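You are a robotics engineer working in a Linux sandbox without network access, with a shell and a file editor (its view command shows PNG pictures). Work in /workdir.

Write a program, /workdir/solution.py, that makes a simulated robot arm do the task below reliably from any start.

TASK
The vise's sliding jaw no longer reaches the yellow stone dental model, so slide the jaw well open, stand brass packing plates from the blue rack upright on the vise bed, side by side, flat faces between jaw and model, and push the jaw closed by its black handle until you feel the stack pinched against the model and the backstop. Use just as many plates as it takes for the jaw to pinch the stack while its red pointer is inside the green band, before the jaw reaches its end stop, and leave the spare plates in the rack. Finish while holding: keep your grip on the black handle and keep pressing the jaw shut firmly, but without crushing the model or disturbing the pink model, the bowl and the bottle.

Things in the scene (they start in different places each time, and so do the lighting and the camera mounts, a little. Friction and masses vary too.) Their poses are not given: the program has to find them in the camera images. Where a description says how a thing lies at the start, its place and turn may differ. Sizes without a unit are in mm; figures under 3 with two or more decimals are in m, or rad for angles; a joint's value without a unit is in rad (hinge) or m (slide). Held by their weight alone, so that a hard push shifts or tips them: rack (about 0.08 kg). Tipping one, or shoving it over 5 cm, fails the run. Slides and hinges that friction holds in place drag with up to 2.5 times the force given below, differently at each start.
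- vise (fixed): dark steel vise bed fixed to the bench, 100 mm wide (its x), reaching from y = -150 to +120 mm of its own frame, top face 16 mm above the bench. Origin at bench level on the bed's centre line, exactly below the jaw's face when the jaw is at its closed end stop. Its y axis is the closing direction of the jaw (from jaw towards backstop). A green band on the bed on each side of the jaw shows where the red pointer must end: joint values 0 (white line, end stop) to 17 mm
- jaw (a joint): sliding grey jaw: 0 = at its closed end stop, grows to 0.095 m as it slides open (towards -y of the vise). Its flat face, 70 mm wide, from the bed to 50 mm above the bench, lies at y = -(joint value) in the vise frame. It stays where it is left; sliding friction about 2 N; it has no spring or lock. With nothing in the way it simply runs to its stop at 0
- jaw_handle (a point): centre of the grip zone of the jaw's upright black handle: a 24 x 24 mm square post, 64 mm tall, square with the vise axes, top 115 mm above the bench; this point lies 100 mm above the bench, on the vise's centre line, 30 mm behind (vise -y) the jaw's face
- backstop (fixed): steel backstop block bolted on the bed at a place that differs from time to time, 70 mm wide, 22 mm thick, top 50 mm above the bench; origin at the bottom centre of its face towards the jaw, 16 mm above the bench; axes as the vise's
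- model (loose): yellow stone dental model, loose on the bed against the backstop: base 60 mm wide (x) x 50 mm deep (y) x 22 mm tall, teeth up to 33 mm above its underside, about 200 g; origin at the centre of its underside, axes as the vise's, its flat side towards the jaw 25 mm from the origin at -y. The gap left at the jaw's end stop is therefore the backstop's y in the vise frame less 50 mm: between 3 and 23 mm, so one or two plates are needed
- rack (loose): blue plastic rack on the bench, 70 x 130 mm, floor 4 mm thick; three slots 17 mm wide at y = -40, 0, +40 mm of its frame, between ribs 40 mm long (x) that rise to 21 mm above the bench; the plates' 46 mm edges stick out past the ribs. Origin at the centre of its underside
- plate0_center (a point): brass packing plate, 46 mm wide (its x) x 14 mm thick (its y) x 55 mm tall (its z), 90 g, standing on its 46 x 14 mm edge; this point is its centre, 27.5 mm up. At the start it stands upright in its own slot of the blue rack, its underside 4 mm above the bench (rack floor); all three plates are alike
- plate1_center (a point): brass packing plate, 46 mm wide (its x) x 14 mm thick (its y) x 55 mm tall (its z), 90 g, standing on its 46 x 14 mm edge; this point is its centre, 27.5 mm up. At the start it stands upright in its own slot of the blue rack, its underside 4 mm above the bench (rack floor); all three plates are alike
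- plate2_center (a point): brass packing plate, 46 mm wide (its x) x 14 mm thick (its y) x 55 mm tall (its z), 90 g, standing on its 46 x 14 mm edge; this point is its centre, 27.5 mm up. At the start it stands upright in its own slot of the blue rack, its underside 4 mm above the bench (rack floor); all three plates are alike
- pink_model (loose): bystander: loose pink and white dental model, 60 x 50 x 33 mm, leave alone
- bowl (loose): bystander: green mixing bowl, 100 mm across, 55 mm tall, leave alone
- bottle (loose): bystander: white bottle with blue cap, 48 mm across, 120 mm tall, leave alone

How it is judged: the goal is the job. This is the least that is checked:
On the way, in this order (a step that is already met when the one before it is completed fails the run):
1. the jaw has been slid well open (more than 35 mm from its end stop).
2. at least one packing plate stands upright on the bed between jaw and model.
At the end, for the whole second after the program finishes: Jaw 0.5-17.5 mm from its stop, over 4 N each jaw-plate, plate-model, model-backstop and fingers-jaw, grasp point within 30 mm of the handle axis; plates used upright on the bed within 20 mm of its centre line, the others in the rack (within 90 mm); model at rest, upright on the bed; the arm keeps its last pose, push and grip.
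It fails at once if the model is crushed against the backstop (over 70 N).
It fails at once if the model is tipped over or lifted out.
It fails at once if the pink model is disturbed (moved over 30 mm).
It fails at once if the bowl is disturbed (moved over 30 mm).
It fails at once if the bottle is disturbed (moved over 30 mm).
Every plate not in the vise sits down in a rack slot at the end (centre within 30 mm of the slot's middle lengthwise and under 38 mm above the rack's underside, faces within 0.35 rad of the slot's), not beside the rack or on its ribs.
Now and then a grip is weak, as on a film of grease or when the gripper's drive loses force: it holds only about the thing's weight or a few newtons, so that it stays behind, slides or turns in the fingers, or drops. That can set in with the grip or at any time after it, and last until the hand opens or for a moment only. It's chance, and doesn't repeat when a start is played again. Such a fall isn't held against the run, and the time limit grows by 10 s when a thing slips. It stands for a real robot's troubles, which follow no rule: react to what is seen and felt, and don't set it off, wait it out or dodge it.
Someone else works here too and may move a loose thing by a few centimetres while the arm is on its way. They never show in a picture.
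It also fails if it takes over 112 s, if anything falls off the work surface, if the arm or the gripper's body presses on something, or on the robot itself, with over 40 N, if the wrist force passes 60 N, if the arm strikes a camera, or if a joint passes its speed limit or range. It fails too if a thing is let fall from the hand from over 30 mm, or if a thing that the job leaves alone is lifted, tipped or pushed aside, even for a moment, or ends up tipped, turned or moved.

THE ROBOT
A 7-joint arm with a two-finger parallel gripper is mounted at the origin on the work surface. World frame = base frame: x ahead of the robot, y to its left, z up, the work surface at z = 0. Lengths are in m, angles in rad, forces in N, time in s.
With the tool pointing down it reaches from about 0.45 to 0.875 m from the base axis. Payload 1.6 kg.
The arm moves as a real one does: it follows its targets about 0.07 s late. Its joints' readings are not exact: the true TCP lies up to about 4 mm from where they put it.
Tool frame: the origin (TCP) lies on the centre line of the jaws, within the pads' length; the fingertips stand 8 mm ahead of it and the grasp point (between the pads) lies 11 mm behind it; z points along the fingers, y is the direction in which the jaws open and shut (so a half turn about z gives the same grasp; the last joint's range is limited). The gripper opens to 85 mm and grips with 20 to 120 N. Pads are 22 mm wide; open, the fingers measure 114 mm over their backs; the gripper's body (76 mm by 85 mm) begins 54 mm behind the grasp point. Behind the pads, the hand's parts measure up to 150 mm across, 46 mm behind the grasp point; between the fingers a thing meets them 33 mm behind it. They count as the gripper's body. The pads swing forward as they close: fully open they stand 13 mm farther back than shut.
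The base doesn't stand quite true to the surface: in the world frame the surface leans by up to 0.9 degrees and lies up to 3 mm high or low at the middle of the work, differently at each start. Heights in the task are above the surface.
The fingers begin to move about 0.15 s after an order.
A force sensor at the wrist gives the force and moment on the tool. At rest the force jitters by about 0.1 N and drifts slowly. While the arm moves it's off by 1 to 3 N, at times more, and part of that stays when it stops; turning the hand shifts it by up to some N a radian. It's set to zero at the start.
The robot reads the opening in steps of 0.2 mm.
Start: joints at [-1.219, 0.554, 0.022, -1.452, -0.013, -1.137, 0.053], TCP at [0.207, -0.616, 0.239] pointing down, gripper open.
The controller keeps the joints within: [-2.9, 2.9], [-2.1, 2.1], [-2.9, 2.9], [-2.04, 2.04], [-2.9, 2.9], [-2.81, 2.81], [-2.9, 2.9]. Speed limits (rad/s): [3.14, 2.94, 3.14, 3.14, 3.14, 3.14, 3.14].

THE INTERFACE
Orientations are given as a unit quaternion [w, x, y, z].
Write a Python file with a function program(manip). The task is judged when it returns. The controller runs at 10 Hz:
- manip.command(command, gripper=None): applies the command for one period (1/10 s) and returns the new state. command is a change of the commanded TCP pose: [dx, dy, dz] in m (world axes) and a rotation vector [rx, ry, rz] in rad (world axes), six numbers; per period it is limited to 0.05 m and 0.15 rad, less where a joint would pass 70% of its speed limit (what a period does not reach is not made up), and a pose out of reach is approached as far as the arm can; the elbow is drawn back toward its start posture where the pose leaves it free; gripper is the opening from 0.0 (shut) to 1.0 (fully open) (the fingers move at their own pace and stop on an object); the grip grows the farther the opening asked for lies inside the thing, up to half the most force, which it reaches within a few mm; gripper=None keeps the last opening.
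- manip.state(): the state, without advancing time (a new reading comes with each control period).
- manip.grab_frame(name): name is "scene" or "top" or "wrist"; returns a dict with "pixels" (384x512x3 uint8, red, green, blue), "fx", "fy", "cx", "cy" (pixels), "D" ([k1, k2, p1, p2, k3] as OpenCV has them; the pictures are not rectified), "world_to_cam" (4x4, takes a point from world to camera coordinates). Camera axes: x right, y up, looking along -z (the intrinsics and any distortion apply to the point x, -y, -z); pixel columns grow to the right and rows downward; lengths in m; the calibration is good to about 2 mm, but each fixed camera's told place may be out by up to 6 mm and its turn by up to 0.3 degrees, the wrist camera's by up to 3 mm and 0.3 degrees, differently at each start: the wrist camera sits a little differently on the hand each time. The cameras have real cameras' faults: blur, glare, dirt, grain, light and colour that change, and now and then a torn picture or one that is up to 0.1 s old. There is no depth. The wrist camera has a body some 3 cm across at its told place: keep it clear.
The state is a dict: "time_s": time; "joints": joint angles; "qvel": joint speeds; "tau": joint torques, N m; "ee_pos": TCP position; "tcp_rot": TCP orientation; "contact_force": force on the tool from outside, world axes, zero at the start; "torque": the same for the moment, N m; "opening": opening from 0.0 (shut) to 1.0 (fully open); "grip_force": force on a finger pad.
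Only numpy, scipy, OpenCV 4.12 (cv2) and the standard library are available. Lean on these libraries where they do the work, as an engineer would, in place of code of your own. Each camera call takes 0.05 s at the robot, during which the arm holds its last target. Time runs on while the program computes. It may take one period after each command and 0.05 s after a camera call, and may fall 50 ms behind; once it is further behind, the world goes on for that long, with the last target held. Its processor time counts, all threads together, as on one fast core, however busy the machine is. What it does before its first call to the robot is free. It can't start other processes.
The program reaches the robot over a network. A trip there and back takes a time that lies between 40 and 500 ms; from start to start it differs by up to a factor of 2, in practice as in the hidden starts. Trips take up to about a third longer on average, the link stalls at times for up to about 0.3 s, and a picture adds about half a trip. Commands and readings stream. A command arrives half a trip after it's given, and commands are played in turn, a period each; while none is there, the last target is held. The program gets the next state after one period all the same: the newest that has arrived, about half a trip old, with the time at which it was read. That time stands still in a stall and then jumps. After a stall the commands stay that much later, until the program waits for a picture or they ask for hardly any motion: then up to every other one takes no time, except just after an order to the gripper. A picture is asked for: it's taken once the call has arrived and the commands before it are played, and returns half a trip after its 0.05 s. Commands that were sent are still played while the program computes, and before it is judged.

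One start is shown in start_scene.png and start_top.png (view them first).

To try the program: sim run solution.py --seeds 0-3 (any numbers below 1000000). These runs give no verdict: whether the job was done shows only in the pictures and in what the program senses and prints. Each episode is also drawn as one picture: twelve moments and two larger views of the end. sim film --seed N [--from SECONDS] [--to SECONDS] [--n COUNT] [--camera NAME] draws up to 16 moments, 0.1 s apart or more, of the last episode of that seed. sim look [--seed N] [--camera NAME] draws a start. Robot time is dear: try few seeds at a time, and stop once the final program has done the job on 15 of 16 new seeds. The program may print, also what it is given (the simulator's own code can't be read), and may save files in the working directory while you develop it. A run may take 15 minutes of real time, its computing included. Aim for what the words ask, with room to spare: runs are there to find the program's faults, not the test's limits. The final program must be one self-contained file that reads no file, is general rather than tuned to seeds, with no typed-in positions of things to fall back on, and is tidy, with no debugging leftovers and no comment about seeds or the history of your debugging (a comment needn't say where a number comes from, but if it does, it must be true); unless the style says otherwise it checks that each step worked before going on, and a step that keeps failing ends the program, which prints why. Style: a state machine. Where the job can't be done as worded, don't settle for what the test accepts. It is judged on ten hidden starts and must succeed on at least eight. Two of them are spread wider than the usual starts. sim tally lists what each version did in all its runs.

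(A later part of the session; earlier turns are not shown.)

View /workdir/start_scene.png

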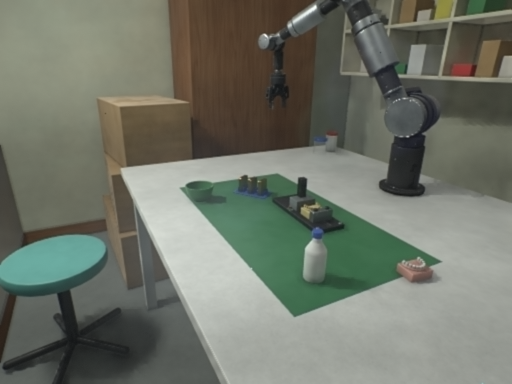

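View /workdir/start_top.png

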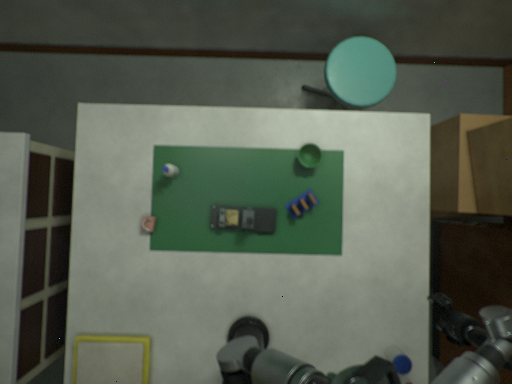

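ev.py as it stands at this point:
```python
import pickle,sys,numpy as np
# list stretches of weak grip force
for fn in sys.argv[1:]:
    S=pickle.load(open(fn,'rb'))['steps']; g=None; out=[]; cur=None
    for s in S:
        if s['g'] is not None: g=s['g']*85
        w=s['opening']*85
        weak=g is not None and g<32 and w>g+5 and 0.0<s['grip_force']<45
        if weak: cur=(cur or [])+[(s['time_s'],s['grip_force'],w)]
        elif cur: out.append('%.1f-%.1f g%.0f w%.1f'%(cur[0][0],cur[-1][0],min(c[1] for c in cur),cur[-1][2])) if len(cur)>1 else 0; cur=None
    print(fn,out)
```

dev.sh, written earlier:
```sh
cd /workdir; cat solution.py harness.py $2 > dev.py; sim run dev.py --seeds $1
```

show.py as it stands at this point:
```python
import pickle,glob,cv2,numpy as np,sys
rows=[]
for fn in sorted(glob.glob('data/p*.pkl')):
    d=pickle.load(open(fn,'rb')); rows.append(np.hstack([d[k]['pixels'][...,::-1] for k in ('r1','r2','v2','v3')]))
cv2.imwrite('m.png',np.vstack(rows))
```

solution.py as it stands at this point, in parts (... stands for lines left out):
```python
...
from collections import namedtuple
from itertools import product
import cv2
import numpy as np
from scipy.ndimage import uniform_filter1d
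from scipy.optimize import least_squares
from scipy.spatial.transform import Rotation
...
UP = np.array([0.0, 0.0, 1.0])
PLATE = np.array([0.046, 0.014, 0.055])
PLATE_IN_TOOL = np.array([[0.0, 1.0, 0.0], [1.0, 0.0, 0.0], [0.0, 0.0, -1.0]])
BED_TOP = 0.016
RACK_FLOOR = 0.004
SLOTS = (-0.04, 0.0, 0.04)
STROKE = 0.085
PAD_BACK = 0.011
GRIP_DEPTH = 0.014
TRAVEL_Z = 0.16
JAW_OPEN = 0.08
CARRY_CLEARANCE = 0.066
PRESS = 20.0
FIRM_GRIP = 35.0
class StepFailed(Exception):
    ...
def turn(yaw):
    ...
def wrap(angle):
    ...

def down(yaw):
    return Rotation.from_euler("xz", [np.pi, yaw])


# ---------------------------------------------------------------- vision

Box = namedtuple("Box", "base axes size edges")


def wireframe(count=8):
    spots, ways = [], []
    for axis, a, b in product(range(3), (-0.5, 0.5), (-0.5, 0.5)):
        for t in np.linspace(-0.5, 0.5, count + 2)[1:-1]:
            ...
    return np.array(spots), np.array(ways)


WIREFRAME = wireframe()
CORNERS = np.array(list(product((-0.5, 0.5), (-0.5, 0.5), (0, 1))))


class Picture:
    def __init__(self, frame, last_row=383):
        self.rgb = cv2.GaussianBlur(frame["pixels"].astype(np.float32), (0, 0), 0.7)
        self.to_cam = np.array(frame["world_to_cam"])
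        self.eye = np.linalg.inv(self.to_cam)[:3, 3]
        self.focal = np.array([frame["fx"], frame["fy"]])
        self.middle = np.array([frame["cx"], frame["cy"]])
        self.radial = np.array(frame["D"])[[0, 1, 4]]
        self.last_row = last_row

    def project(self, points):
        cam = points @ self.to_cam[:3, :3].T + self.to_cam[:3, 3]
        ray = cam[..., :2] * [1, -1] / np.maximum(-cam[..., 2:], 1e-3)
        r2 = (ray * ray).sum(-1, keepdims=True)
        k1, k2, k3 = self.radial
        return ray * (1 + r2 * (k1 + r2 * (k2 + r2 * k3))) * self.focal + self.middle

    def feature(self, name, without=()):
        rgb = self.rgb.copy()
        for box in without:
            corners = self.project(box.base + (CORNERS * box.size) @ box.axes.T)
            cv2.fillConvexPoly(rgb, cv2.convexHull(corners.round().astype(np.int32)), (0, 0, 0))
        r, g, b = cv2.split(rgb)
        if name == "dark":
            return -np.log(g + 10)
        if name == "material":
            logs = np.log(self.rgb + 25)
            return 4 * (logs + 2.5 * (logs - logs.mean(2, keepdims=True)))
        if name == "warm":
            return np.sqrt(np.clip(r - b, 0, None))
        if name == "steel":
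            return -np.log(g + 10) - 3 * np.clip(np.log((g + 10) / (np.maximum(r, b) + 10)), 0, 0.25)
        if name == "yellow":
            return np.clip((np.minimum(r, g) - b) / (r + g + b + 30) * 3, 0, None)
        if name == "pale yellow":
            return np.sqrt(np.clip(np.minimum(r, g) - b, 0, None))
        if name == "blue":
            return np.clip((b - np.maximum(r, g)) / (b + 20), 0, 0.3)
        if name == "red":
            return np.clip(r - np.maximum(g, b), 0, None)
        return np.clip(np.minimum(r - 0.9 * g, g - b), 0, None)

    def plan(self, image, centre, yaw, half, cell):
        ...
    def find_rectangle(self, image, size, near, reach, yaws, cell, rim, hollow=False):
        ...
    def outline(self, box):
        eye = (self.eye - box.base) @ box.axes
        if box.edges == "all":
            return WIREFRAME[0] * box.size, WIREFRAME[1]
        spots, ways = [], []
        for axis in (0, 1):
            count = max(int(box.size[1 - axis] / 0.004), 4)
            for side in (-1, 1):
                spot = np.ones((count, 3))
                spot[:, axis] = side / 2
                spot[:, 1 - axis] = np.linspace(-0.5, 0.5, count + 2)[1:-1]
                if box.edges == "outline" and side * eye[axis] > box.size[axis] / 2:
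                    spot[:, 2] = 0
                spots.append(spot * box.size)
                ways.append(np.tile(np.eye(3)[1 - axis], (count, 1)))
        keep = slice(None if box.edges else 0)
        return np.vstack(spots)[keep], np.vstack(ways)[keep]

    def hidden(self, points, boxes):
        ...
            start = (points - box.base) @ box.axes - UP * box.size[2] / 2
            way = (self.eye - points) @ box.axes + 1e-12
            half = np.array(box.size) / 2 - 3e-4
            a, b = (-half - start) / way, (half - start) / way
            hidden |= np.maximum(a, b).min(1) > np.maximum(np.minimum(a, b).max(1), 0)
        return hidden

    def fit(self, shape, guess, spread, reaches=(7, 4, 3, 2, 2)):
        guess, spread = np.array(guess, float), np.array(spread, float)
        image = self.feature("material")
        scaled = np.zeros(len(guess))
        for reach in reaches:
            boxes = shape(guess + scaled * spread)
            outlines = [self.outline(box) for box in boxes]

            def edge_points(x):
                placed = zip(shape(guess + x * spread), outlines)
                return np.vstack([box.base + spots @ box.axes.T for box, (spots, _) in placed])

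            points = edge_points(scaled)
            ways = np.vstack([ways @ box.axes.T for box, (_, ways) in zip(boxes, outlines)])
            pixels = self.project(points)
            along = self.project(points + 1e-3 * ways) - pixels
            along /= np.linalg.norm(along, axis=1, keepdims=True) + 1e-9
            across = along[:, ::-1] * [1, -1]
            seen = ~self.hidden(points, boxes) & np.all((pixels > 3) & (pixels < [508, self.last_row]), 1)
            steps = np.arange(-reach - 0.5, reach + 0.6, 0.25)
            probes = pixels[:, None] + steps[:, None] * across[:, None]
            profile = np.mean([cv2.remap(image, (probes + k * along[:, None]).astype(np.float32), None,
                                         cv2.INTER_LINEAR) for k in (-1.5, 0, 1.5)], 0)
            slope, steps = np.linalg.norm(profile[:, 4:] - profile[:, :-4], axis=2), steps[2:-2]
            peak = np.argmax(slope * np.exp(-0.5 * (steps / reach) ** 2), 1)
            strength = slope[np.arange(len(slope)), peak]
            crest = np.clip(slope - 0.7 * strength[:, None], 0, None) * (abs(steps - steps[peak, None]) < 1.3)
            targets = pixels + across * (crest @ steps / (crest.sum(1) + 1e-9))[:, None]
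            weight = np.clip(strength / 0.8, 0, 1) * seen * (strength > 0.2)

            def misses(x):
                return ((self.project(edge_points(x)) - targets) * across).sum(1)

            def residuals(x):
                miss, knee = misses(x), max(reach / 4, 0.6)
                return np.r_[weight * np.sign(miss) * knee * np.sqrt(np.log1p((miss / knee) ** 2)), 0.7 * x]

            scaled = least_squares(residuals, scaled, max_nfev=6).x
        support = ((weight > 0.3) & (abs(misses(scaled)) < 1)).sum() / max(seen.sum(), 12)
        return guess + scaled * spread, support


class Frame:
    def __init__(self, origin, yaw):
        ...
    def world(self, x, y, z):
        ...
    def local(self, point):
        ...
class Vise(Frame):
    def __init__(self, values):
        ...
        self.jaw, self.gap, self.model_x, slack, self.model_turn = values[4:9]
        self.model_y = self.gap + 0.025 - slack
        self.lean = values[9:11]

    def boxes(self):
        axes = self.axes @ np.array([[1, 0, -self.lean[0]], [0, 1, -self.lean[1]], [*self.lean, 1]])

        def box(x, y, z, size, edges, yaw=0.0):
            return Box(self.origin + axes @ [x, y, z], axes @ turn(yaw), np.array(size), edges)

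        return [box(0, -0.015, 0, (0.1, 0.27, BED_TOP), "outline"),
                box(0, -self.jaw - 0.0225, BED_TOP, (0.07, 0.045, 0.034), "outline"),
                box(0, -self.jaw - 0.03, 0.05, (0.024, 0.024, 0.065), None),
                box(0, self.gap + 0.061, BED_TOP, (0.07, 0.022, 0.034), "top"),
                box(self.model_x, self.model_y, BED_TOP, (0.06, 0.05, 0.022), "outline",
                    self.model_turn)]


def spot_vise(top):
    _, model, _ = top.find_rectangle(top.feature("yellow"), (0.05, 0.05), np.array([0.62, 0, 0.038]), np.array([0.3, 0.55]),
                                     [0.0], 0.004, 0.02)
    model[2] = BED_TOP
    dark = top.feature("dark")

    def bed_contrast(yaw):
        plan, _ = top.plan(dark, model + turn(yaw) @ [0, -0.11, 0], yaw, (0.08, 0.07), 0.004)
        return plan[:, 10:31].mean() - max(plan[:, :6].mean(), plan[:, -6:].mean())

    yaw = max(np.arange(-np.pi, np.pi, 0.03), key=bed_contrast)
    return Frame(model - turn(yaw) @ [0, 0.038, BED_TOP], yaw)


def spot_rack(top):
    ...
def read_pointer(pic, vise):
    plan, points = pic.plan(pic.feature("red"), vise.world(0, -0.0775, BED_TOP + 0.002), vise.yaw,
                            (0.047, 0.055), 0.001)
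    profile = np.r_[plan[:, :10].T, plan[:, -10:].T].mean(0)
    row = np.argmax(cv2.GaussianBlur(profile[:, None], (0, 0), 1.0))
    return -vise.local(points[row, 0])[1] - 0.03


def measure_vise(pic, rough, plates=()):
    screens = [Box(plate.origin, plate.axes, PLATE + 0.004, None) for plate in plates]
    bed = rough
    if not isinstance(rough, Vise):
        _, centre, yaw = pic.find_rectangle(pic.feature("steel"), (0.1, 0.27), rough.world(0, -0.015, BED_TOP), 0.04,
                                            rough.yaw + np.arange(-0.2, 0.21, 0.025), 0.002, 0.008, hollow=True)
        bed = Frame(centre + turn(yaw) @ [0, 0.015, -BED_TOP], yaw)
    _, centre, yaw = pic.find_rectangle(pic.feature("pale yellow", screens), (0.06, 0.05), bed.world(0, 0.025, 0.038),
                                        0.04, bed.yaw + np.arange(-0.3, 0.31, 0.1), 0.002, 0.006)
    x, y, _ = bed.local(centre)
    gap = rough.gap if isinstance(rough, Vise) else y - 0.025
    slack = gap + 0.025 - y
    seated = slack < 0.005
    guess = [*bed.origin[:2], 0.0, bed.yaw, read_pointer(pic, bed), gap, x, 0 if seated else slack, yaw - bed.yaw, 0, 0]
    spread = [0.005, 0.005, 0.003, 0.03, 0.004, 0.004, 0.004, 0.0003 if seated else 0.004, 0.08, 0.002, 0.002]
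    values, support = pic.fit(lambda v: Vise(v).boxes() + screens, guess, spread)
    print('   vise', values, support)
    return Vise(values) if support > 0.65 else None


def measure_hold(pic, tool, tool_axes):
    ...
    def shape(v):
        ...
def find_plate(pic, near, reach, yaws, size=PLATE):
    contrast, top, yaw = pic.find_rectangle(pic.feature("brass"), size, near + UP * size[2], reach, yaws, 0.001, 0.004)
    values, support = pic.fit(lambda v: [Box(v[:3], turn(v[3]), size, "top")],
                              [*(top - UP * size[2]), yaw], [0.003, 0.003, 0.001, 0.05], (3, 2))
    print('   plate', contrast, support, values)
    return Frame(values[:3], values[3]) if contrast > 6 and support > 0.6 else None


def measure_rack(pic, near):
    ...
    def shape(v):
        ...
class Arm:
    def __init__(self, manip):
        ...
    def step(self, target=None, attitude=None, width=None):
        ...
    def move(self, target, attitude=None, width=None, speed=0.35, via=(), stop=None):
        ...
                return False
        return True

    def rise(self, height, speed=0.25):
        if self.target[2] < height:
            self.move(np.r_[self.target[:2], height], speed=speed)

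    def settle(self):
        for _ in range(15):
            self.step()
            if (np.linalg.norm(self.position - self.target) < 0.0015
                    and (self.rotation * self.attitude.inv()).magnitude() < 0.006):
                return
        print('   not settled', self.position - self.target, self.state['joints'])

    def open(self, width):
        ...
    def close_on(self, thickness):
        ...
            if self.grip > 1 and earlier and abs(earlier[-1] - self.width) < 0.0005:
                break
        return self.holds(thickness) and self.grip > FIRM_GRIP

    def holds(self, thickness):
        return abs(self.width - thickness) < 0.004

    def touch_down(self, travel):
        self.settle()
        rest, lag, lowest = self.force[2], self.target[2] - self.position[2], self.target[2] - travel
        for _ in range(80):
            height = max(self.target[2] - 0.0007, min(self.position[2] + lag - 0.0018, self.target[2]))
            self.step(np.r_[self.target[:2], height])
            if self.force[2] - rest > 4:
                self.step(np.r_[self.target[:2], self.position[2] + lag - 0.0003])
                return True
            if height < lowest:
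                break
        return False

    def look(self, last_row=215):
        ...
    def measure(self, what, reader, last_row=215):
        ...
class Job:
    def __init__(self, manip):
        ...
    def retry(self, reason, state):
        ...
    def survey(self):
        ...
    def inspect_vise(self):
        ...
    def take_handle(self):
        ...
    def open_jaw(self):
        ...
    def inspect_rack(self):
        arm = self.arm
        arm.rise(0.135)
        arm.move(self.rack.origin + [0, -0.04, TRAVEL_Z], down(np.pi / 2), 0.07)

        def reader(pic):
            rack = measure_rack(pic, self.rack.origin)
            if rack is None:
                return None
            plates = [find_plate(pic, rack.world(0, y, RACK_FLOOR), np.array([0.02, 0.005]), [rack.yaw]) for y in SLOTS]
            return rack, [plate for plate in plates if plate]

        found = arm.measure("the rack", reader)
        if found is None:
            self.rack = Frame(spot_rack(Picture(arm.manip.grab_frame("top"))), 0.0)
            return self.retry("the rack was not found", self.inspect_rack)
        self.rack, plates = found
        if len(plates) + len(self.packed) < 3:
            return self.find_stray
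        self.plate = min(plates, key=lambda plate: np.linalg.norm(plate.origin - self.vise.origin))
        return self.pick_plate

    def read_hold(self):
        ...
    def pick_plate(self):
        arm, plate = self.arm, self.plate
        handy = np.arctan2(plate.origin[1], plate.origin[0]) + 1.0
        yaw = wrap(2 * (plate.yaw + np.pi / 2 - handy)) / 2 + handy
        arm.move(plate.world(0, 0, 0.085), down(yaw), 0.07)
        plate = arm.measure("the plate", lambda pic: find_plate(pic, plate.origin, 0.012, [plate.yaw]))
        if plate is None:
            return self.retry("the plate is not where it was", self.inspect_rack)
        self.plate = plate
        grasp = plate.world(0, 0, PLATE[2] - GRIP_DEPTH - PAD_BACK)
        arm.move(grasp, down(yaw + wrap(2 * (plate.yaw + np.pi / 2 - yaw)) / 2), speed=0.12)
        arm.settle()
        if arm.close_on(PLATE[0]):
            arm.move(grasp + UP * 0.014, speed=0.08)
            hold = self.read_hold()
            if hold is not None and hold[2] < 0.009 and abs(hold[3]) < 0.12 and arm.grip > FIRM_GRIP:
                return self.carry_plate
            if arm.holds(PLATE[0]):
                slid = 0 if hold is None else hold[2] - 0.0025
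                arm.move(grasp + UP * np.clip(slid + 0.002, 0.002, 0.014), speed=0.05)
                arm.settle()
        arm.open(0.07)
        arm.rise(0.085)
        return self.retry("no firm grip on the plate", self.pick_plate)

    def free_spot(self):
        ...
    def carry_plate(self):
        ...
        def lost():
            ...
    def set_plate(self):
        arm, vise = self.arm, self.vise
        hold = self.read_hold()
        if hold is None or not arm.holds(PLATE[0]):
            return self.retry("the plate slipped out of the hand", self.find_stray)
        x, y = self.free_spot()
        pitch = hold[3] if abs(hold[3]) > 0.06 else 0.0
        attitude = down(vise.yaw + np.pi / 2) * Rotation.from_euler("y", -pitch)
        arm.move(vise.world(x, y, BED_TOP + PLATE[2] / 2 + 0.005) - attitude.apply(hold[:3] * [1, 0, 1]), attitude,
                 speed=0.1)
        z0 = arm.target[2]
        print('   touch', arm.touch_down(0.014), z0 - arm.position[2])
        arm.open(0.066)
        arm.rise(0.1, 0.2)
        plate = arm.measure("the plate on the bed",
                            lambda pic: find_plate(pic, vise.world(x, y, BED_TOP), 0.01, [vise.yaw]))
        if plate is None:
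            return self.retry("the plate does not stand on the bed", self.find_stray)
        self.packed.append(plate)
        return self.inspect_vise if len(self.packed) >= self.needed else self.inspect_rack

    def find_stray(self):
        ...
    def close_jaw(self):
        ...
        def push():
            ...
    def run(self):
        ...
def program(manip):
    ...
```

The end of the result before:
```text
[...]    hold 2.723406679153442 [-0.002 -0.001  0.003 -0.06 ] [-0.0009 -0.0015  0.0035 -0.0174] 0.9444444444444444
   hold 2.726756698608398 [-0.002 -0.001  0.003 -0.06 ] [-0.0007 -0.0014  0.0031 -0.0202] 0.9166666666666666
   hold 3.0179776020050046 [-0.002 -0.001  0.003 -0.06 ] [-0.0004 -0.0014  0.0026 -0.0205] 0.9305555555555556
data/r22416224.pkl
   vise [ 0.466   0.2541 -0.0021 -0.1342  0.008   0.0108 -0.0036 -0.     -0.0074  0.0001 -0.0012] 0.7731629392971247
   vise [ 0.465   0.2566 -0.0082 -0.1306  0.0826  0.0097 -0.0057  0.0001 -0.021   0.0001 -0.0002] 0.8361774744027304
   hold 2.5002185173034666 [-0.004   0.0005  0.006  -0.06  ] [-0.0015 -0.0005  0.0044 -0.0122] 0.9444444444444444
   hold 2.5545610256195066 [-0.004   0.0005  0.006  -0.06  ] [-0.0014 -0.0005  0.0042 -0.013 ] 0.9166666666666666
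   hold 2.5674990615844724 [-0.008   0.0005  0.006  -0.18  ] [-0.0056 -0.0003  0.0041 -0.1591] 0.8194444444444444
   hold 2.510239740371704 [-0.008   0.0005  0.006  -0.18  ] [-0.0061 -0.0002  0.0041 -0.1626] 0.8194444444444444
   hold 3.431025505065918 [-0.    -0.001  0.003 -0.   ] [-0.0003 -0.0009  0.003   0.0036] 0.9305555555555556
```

```bash
cd /workdir; cat > t7.py <<'E'
from solution import *
import pickle,time,glob,sys
np.set_printoptions(precision=4,suppress=True,linewidth=170)
ims=[]
for fn,i in [(a,int(b)) for a,b in (x.split(':') for x in sys.argv[1:])]:
    F=pickle.load(open(f'data/r{fn}.pkl','rb'))['frames']; v=spot_vise(Picture(F[0])); v=measure_vise(Picture(F[1],215),v)
    pic=Picture(F[i],215); v=measure_vise(pic,v); k=5
    im=cv2.resize(F[i]['pixels'][...,::-1],None,fx=k,fy=k,interpolation=cv2.INTER_CUBIC); im=(255*(im/255)**.7).astype('u1')
    B=v.boxes()
    for b in B:
        P=b.base+pic.outline(b)[0]@b.axes.T; P=P[~pic.hidden(P,B)]
        for a in pic.project(P): cv2.circle(im,tuple(((a+.5)*k-.5).round().astype(int)),1,(0,0,255),-1)
    c=pic.project(v.world(0,-.015,.016))*k; ims.append(cv2.getRectSubPix(im,(1250,560),(float(c[0]),float(c[1]))))
    pl,_=pic.plan(pic.rgb,v.world(0,-.035,.016),v.yaw,(.055,.056),.0002); pl=np.ascontiguousarray(pl[::-1,:,::-1][:560]).astype('u1')
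    for y in range(-60,0,10): cv2.line(pl,(100,280-(y+35)*5),(130,280-(y+35)*5),(0,0,255)); cv2.putText(pl,str(y),(135,285-(y+35)*5),0,.5,(0,255,255))
    for x in (-50,-40,-30,30,40,50): cv2.line(pl,(275+x*5,150),(275+x*5,200),(0,0,255))
    ims[-1]=np.hstack([ims[-1],pl])
cv2.imwrite('m.png',np.vstack(ims))
E
python3 t7.py 22414399:2 22416224:2 22412688:2 22414858:3
```

View /workdir/m.png

```text
   vise [ 0.6181  0.0892 -0.0051  0.269   0.0039  0.0151  0.0009  0.0001  0.0073 -0.0002 -0.0001] 0.802013422818792
   vise [ 0.6181  0.0891 -0.0049  0.2703  0.0782  0.015   0.0008  0.0004 -0.0259 -0.0002 -0.0013] 0.8711864406779661
   vise [ 0.466   0.2541 -0.0021 -0.1342  0.008   0.0108 -0.0036 -0.     -0.0074  0.0001 -0.0012] 0.7731629392971247
   vise [ 0.465   0.2566 -0.0082 -0.1306  0.0826  0.0097 -0.0057  0.0001 -0.021   0.0001 -0.0002] 0.8361774744027304
   vise [ 0.5089  0.1898 -0.001  -0.2492  0.0078  0.0176 -0.0017  0.0004 -0.0021  0.0007 -0.0002] 0.822742474916388
   vise [ 0.5091  0.1897 -0.0018 -0.2499  0.0798  0.0176 -0.0021  0.0005 -0.0015  0.0014 -0.0001] 0.9251700680272109
   vise [ 0.4602  0.1719  0.002  -0.2877  0.0138  0.0212  0.0018  0.0003  0.0233  0.0003  0.    ] 0.6824324324324325
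   vise [ 0.4608  0.1724 -0.0006 -0.2908  0.0854  0.0201  0.0014  0.0007  0.0012  0.0005 -0.0004] 0.7448979591836735
```

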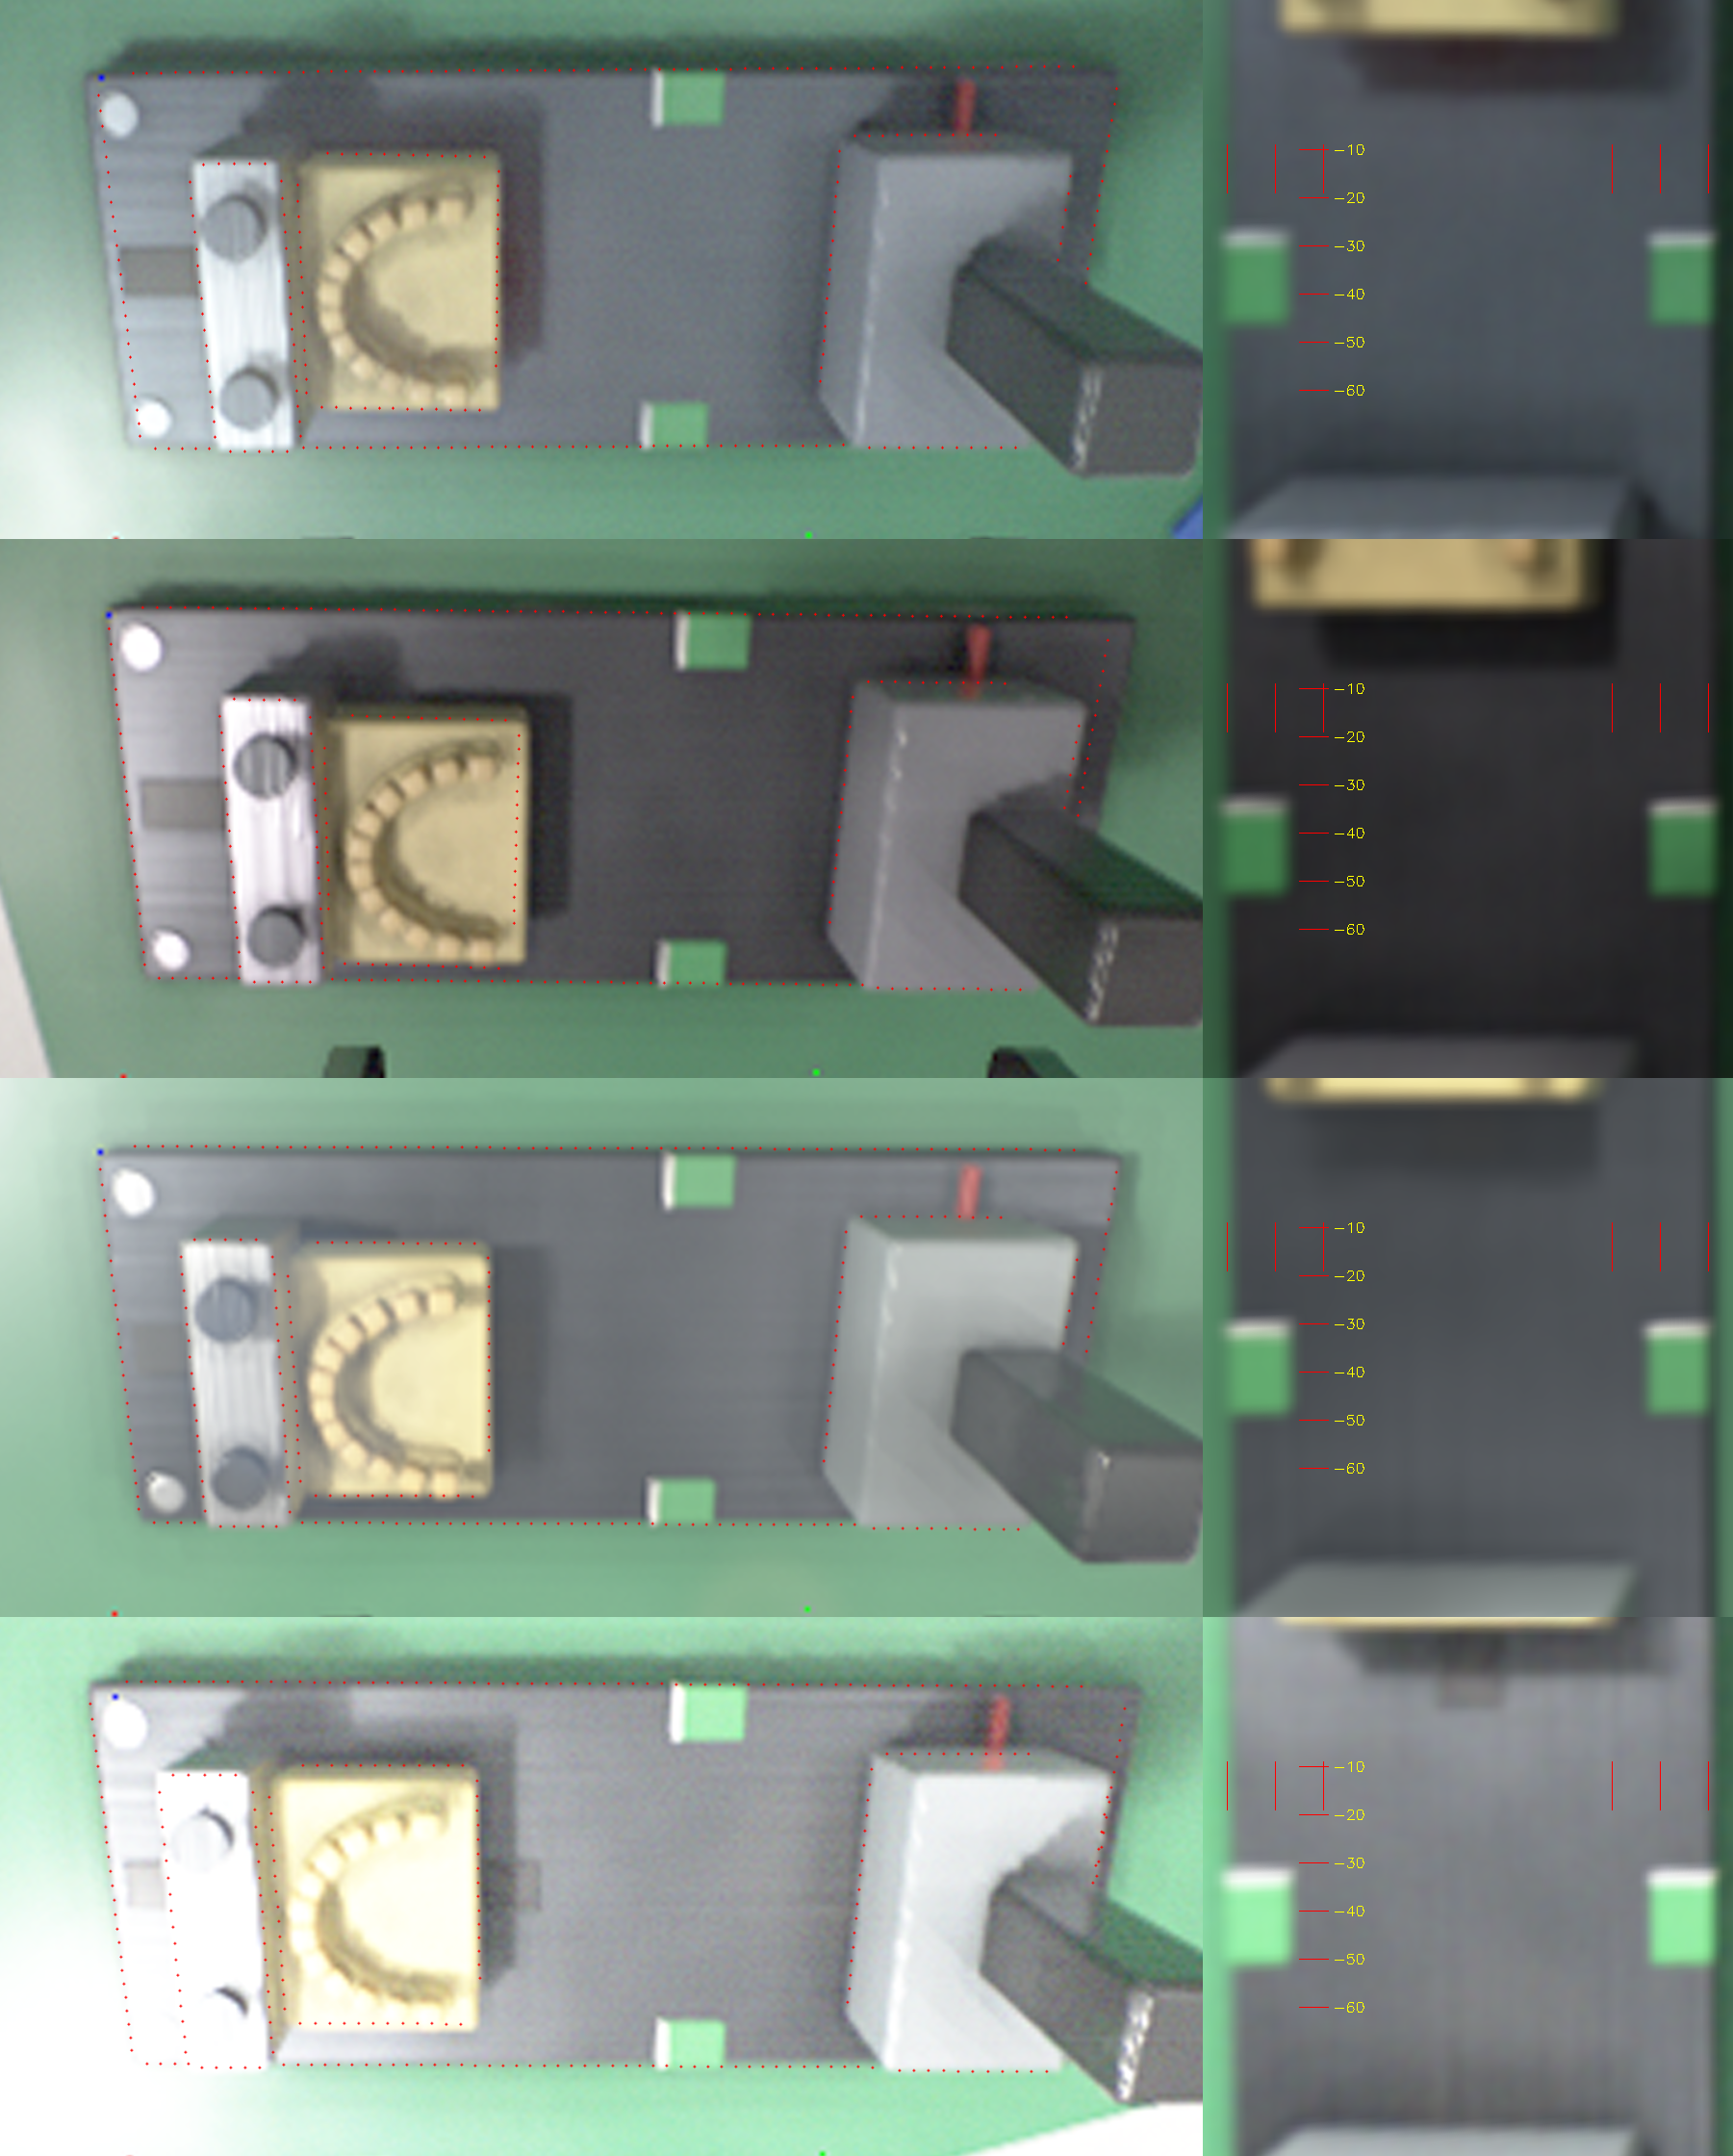

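```bash
cd /workdir; python3 - <<'E'
s=open('solution.py').read()
s=s.replace('"base axes size edges")','"base axes size edges cue", defaults=(None, "material"))')
a=s.index("    def feature("); b=s.index("    def plan(")
s=s[:a]+'''    def feature(self, cue, without=()):
        if cue not in self.features:
            self.features[cue] = CUES[cue](*cv2.split(self.rgb))
        image = self.features[cue].copy() if without else self.features[cue]
        for box in without:
            corners = self.project(box.base + (CORNERS * box.size) @ box.axes.T)
            cv2.fillConvexPoly(image, cv2.convexHull(corners.round().astype(np.int32)), 0)
        return image

'''+s[b:]
s=s.replace("        self.last_row = last_row\n","        self.last_row = last_row\n        self.features = {}\n")
s=s.replace('''

class Picture:''','''

def greenness(r, g, b):
    return np.clip((g - np.maximum(r, b)) / (g + 15), 0, 0.25)


def material(r, g, b):
    logs = np.log(cv2.merge([r, g, b]) + 25)
    return 4 * (logs + 2.5 * (logs - logs.mean(2, keepdims=True)))


CUES = {
    "material": material,
    "dark": lambda r, g, b: -np.log(g + 10),
    "steel": lambda r, g, b: -20 * greenness(r, g, b) - 0.25 * np.sqrt(g),
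    "band": lambda r, g, b: (2 * g - r) / 25,
    "yellow": lambda r, g, b: np.clip(np.minimum(r, g) - b, 0, None) / 12,
    "blue": lambda r, g, b: 15 * np.clip((b - np.maximum(r, g)) / (b + 20), 0, 0.3),
    "red": lambda r, g, b: np.clip(r - np.maximum(g, b), 0, None) / 12,
    "brass": lambda r, g, b: np.clip(np.minimum(r - 0.9 * g, g - b), 0, None) / 8,
    "warm": lambda r, g, b: np.sqrt(np.clip(r - b, 0, None)),
}


class Picture:''',1)
s=s.replace('"pale yellow"','"yellow"').replace("contrast > 6","contrast > 0.8")
s=s.replace("count = max(int(box.size[1 - axis] / 0.004), 4)","count = int(np.clip(box.size[1 - axis] / 0.002, 2, 20))")
s=s.replace("""        image = self.feature("material")
        scaled""","        scaled")
a=s.index("            profile = np.mean([cv2.remap"); b=s.index("            peak = np.argmax")
s=s[:a]+'''            owner = np.repeat(np.arange(len(boxes)), [len(spots) for spots, _ in outlines])
            slope = np.vstack([self.edge_slopes(box, probes[owner == i], along[owner == i])
                               for i, box in enumerate(boxes) if box.edges])
            steps = steps[2:-2]
'''+s[b:]
s=s.replace('''    def fit(self''','''    def edge_slopes(self, box, probes, along):
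        image = self.feature(box.cue)
        profile = np.mean([cv2.remap(image, (probes + k * along[:, None]).astype(np.float32), None,
                                     cv2.INTER_LINEAR, borderMode=cv2.BORDER_REPLICATE) for k in (-1, 0, 1)], 0)
        slope = profile[:, 4:] - profile[:, :-4]
        if slope.ndim == 3:
            return np.linalg.norm(slope, axis=2)
        inward = self.project(box.base + box.axes[:, 2] * box.size[2]) - probes.mean(1)
        return np.clip(slope * np.sign((inward * (probes[:, -1] - probes[:, 0])).sum(1))[:, None], 0, None)

    def fit(self''')
a=s.index("        def box(x, y, z"); b=s.index("def spot_vise")
s=s[:a]+'''        def box(x, y, z, size, edges, cue="material", yaw=0.0):
            return Box(self.origin + axes @ [x, y, z], axes @ turn(yaw), np.array(size), edges, cue)

        E = self.values[11:] if len(self.values) > 11 else EXTRA
        marks = [box(side * 0.0435, E[0], BED_TOP, (0.013, E[1], 0.0005), "top", "band") for side in (-1, 1)]
        marks += [box(side * 0.042, E[2] - self.jaw, BED_TOP, (0.013, 0.003, 0.002), "top", "red") for side in (-1, 1)]
        return [box(0, -0.015, 0, (E[4], 0.27, BED_TOP), "outline", "steel"),
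                box(0, -self.jaw - E[3] / 2, BED_TOP, (0.07, E[3], 0.034), "outline"),
                box(0, -self.jaw - 0.03, 0.05, (0.024, 0.024, 0.065), None),
                box(0, self.gap + 0.061, BED_TOP, (0.07, 0.022, 0.034), "top"),
                box(self.model_x, self.model_y, BED_TOP, (0.06, 0.05, 0.022), "outline", "yellow", self.model_turn),
                *marks]


EXTRA = [-0.04, 0.018, -0.032, 0.045, 0.1]


'''+s[b:]
s=s.replace("[1] - 0.03\n","[1] - 0.032\n")
open('solution.py','w').write(s)
E
cat > t8.py <<'E'
from solution import *
import solution,pickle,time,glob,sys
np.set_printoptions(precision=1,suppress=True,linewidth=170,floatmode='fixed')
solution.print=lambda *a:None
EX=[]
def go(f,v):
    pic=Picture(f,215);t=time.time(); w=measure_vise(pic,v);t=time.time()-t
    if w is None: print('fail'); return v
    x,s=pic.fit(lambda x:Vise(x).boxes(),np.r_[w.values,EXTRA],[.005,.005,.005,.03,.004,.004,.004,.0003,.08,.002,.002,.002,.002,.002,.002,.002],(3,2,2))
    print(w.values*1e3,'|',x[[2,5]]*1e3,x[11:]*1e3,round(s,2),round(t,2)); EX.append(x[11:]); return w
for fn in sorted(glob.glob('data/p*.pkl')):
    d=pickle.load(open(fn,'rb')); v=spot_vise(Picture(d['top'])); print(fn)
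    for k in ('v1','v2','v3'): go(d[k],v)
for fn in sys.argv[1:]:
    F=pickle.load(open(fn,'rb'))['frames']; v=spot_vise(Picture(F[0])); print(fn)
    for i,f in enumerate(F[1:],1):
        s=f['s']; R=Rotation.from_quat(s['tcp_rot'],scalar_first=True).as_matrix(); yaw=np.arctan2(R[1,0],R[0,0])
        if abs(yaw-v.yaw)<.15 and s['opening']>.95 and i<4: v=go(f,v)
print(np.median(EX,0)*1e3)
E
python3 t8.py  $(grep -o 'data/r.*pkl' out.txt)
```

```text
data/p45163.pkl
[452.3 176.8  -4.6  50.2   7.6  11.9   2.1  -0.4  -0.0   1.6  -0.3] | [-4.6 11.9] [-38.8  18.0 -31.0  45.5 100.0] 0.92 0.14
[452.0 176.7  -4.7  50.7   7.6  11.9   2.2  -0.4  -0.8   1.6  -0.2] | [-4.5 12.0] [-38.8  18.0 -30.9  45.6 100.0] 0.95 0.14
[450.6 173.8  -4.7  47.1   7.9  11.4   1.9   0.1  -2.8   1.6  -0.5] | [-3.9 11.6] [-38.4  18.0 -31.1  45.4 100.0] 0.92 0.14
data/p52301.pkl
[ 509.1  189.2   -0.8 -246.3    8.0   17.1   -2.9    0.3   -0.5    0.7   -0.9] | [-0.7 17.3] [-38.9  18.0 -30.9  45.5 100.0] 0.81 0.15
[ 508.7  189.4   -0.8 -247.2    8.3   17.1   -1.9    0.4   -8.2    0.4   -1.8] | [-0.8 17.2] [-39.2  18.0 -31.1  45.4 100.0] 0.86 0.14
[ 511.0  185.1   -1.2 -251.4    8.7   16.8   -2.0    0.4    4.2    0.6   -0.1] | [-0.4 17.1] [-38.7  18.0 -31.0  45.4 100.0] 0.92 0.15
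data/p60799.pkl
[620.7  93.0  -0.6 268.9   5.9  11.7   0.3  -0.4   2.5   0.0  -0.9] | [-0.5 11.7] [-38.4  18.0 -30.7  45.6 100.0] 0.93 0.14
[620.5  92.9  -0.5 269.8   6.1  12.0   0.3  -0.5  -2.3   0.3  -1.7] | [-0.5 11.9] [-38.5  18.0 -30.8  45.6 100.0] 0.89 0.14
[618.4  87.0  -1.4 266.0   7.0  11.2   0.3   0.3   1.7   0.0  -0.1] | [-1.0 11.4] [-39.0  18.0 -31.1  45.4 100.0] 0.95 0.14
data/r22414858.pkl
[ 461.6  171.9    3.2 -287.9   13.7   20.5    0.4    0.2    2.7   -0.5    1.0] | [ 3.3 20.6] [-39.5  18.0 -31.0  45.5 100.0] 0.82 0.14
[ 461.5  171.9    3.2 -288.2   13.8   20.5    0.5    0.2    0.0   -0.5    1.1] | [ 3.3 20.6] [-39.8  18.0 -30.9  45.5 100.0] 0.79 0.1
[ 462.0  170.9    3.3 -289.0   82.7   20.6   -0.1    0.1   -1.4   -0.1   -1.0] | [ 3.5 20.8] [-39.2  18.0 -31.3  45.3 100.0] 0.8 0.1
data/r22414399.pkl
[618.9  92.2  -1.1 270.4   6.1  11.3   0.7   0.1  -1.6  -0.3  -2.1] | [-1.1 11.4] [-38.6  18.0 -31.0  45.5 100.0] 0.89 0.14
[618.2  92.8  -2.8 268.1  80.7  11.0   0.5   0.1  -3.2  -0.9  -1.9] | [-2.4 11.3] [-39.5  18.0 -31.2  45.4 100.0] 0.86 0.1
data/r22412688.pkl
[ 509.0  190.1   -0.9 -247.5    8.0   17.2   -1.6    0.0   -7.3   -0.1   -2.0] | [-0.7 17.3] [-39.1  18.0 -31.1  45.5 100.0] 0.88 0.14
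[ 509.0  190.4   -2.6 -246.7   80.7   17.2   -2.0    0.4    3.0    1.2    0.0] | [-2.9 17.3] [-40.1  18.0 -31.6  45.2 100.0] 0.86 0.1
data/r22412808.pkl
[451.8 177.0  -4.9  48.2   7.8  11.9   2.2  -0.5   0.9   0.2  -0.3] | [-4.8 12.1] [-38.9  18.0 -30.7  45.6 100.0] 0.94 0.14
[451.7 176.7  -5.0  48.6  80.5  11.4   1.9   0.3   2.1   1.5  -2.7] | [-4.8 11.8] [-38.9  18.0 -31.8  45.0 100.0] 0.91 0.11
data/r22415303.pkl
[ 569.0  174.7   -1.0 -251.7    7.0   11.0    0.6    0.4   11.3   -0.9   -1.3] | [-1.0 11.1] [-38.3  18.0 -30.9  45.6 100.0] 0.87 0.14
[ 569.0  175.1   -2.0 -251.4   79.4   10.4    2.3    0.7    4.9   -0.8   -2.8] | [-1.2 11.0] [-38.7  18.0 -31.2  45.3 100.0] 0.86 0.11
data/r22416224.pkl
[ 466.8  254.6   -0.9 -129.5    8.4    9.7   -6.4    0.2   16.0    0.2   -1.4] | [-0.9  9.7] [-39.9  18.0 -31.2  45.5 100.0] 0.81 0.15
[ 467.0  254.4   -1.5 -130.1   78.4    9.7   -3.9    0.4   -8.2    0.9    0.1] | [-1.6  9.8] [-39.9  18.0 -31.8  45.1 100.0] 0.84 0.11
[-38.9  18.0 -31.0  45.5 100.0]
```

```bash
cd /workdir; python3 - <<'E'
s=open('solution.py').read()
s=s.replace("        E = self.values[11:] if len(self.values) > 11 else EXTRA\n","").replace("EXTRA = [-0.04, 0.018, -0.032, 0.045, 0.1]\n\n\n","")
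s=s.replace("E[0]","-0.0392").replace("E[1]","0.0185").replace("E[2] - self.jaw","-self.jaw - POINTER_BACK").replace("E[4]","0.1").replace("E[3] / 2","0.0225").replace("E[3]","0.045")
s=s.replace("[1] - 0.032\n","[1] - POINTER_BACK\n").replace("STROKE = ","POINTER_BACK = 0.031\nSTROKE = ")
s=s.replace("plate.origin[0]) + 1.0","plate.origin[0]) + 0.5")
s=s.replace("""        arm.move(self.rack.origin + [0, -0.04, TRAVEL_Z], down(np.pi / 2), 0.07)
""","""        yaw = np.arctan2(self.rack.origin[1], self.rack.origin[0]) + np.pi / 2
        arm.move(self.rack.origin + turn(yaw) @ [-0.04, 0, TRAVEL_Z], down(yaw), 0.07)
""")
s=s.replace("""    def touch_down(self, travel):
        self.settle()
        rest, lag, lowest = self.force[2], self.target[2] - self.position[2], self.target[2] - travel
""","""    def touch_down(self, target, attitude):
        rest = self.force[2]
        self.move(target + UP * 0.007, attitude, speed=0.08)
        self.settle(lambda: self.force[2] - rest > 4)
        lag, lowest = np.clip(self.target[2] - self.position[2], -0.001, 0.001), target[2] - 0.01
""").replace("self.position[2] + lag - 0.0018","self.position[2] + lag - 0.0016").replace("self.force[2] - rest > 4:\n","self.force[2] - rest > 4:\n                print('   touch', self.position[2] - target[2])\n")
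s=s.replace("""    def settle(self):
        for _ in range(15):
            self.step()
""","""    def settle(self, stop=None):
        for _ in range(15):
            self.step()
            if stop and stop():
                return
""")
a=s.index("        arm.move(vise.world(x, y, BED_TOP + PLATE[2] / 2 + 0.005)"); b=s.index("        arm.open(0.066)")
s=s[:a]+"        arm.touch_down(vise.world(x, y, BED_TOP + PLATE[2] / 2) - attitude.apply(hold[:3] * [1, 0, 1]), attitude)\n"+s[b:]
s=s.replace("abs(hold[3]) > 0.06","abs(hold[3]) > 0.08").replace("hold[2] < 0.009 and abs(hold[3]) < 0.12","hold[2] < 0.01 and abs(hold[3]) < 0.25")
open('solution.py','w').write(s)
E
cat > r.sh <<'E'
bash dev.sh $1 $2 > out.txt; grep -vE "${3:-   plate|drawn|printed|   rack}" out.txt | sed 's/(forces smoothed.*limit)//'; python3 ev.py $(grep -o 'data/r.*pkl' out.txt); cat out.txt >> all.txt
E
bash r.sh 4-11
```

```text
seed 4: stopped at 0.00 s: the program stopped with an error, or used up its computing time (0.0 s)
  peaks : {'wrist_N': 0.0, 'joint_speed': 0.0}
    Traceback (most recent call last):
      File "/workdir/dev.py", line 141
        return WIREFRAM-0.0392 * box.size, WIREFRAM0.0185
                                                    ^^^^^
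    SyntaxError: invalid syntax
seed 5: stopped at 0.00 s: the program stopped with an error, or used up its computing time (0.0 s)
  peaks : {'wrist_N': 0.0, 'joint_speed': 0.0}
    Traceback (most recent call last):
      File "/workdir/dev.py", line 141
        return WIREFRAM-0.0392 * box.size, WIREFRAM0.0185
                                                    ^^^^^
    SyntaxError: invalid syntax
seed 6: stopped at 0.00 s: the program stopped with an error, or used up its computing time (0.0 s)
  peaks : {'wrist_N': 0.0, 'joint_speed': 0.0}
    Traceback (most recent call last):
      File "/workdir/dev.py", line 141
        return WIREFRAM-0.0392 * box.size, WIREFRAM0.0185
                                                    ^^^^^
    SyntaxError: invalid syntax
seed 7: stopped at 0.00 s: the program stopped with an error, or used up its computing time (0.0 s)
  peaks : {'wrist_N': 0.0, 'joint_speed': 0.0}
    Traceback (most recent call last):
      File "/workdir/dev.py", line 141
        return WIREFRAM-0.0392 * box.size, WIREFRAM0.0185
                                                    ^^^^^
    SyntaxError: invalid syntax
seed 8: stopped at 0.00 s: the program stopped with an error, or used up its computing time (0.0 s)
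  peaks : {'wrist_N': 0.0, 'joint_speed': 0.0}
    Traceback (most recent call last):
      File "/workdir/dev.py", line 141
        return WIREFRAM-0.0392 * box.size, WIREFRAM0.0185
                                                    ^^^^^
    SyntaxError: invalid syntax
seed 9: stopped at 0.00 s: the program stopped with an error, or used up its computing time (0.0 s)
  peaks : {'wrist_N': 0.0, 'joint_speed': 0.0}
    Traceback (most recent call last):
      File "/workdir/dev.py", line 141
        return WIREFRAM-0.0392 * box.size, WIREFRAM0.0185
                                                    ^^^^^
    SyntaxError: invalid syntax
seed 10: stopped at 0.00 s: the program stopped with an error, or used up its computing time (0.0 s)
  peaks : {'wrist_N': 0.0, 'joint_speed': 0.0}
    Traceback (most recent call last):
      File "/workdir/dev.py", line 141
        return WIREFRAM-0.0392 * box.size, WIREFRAM0.0185
                                                    ^^^^^
    SyntaxError: invalid syntax
seed 11: stopped at 0.00 s: the program stopped with an error, or used up its computing time (0.0 s)
  peaks : {'wrist_N': 0.0, 'joint_speed': 0.0}
    Traceback (most recent call last):
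      File "/workdir/dev.py", line 141
        return WIREFRAM-0.0392 * box.size, WIREFRAM0.0185
                                                    ^^^^^
    SyntaxError: invalid syntax
8 run
```

```bash
cd /workdir; sed -i 's/WIREFRAM-0.0392/WIREFRAME[0]/; s/WIREFRAM0.0185/WIREFRAME[1]/' solution.py; grep -n "0.0392\|0.0185\|PLAT[^E]" solution.py
```

```text
243:        marks = [box(side * 0.0435, -0.0392, BED_TOP, (0.013, 0.0185, 0.0005), "top", "band") for side in (-1, 1)]
553:        if arm.close_on(PLAT-0.0392):
558:            if arm.holds(PLAT-0.0392):
582:            return not arm.holds(PLAT-0.0392)
592:        if hold is None or not arm.holds(PLAT-0.0392):
622:        expected = len(self.packed) * PLAT0.0185 - self.gap
```

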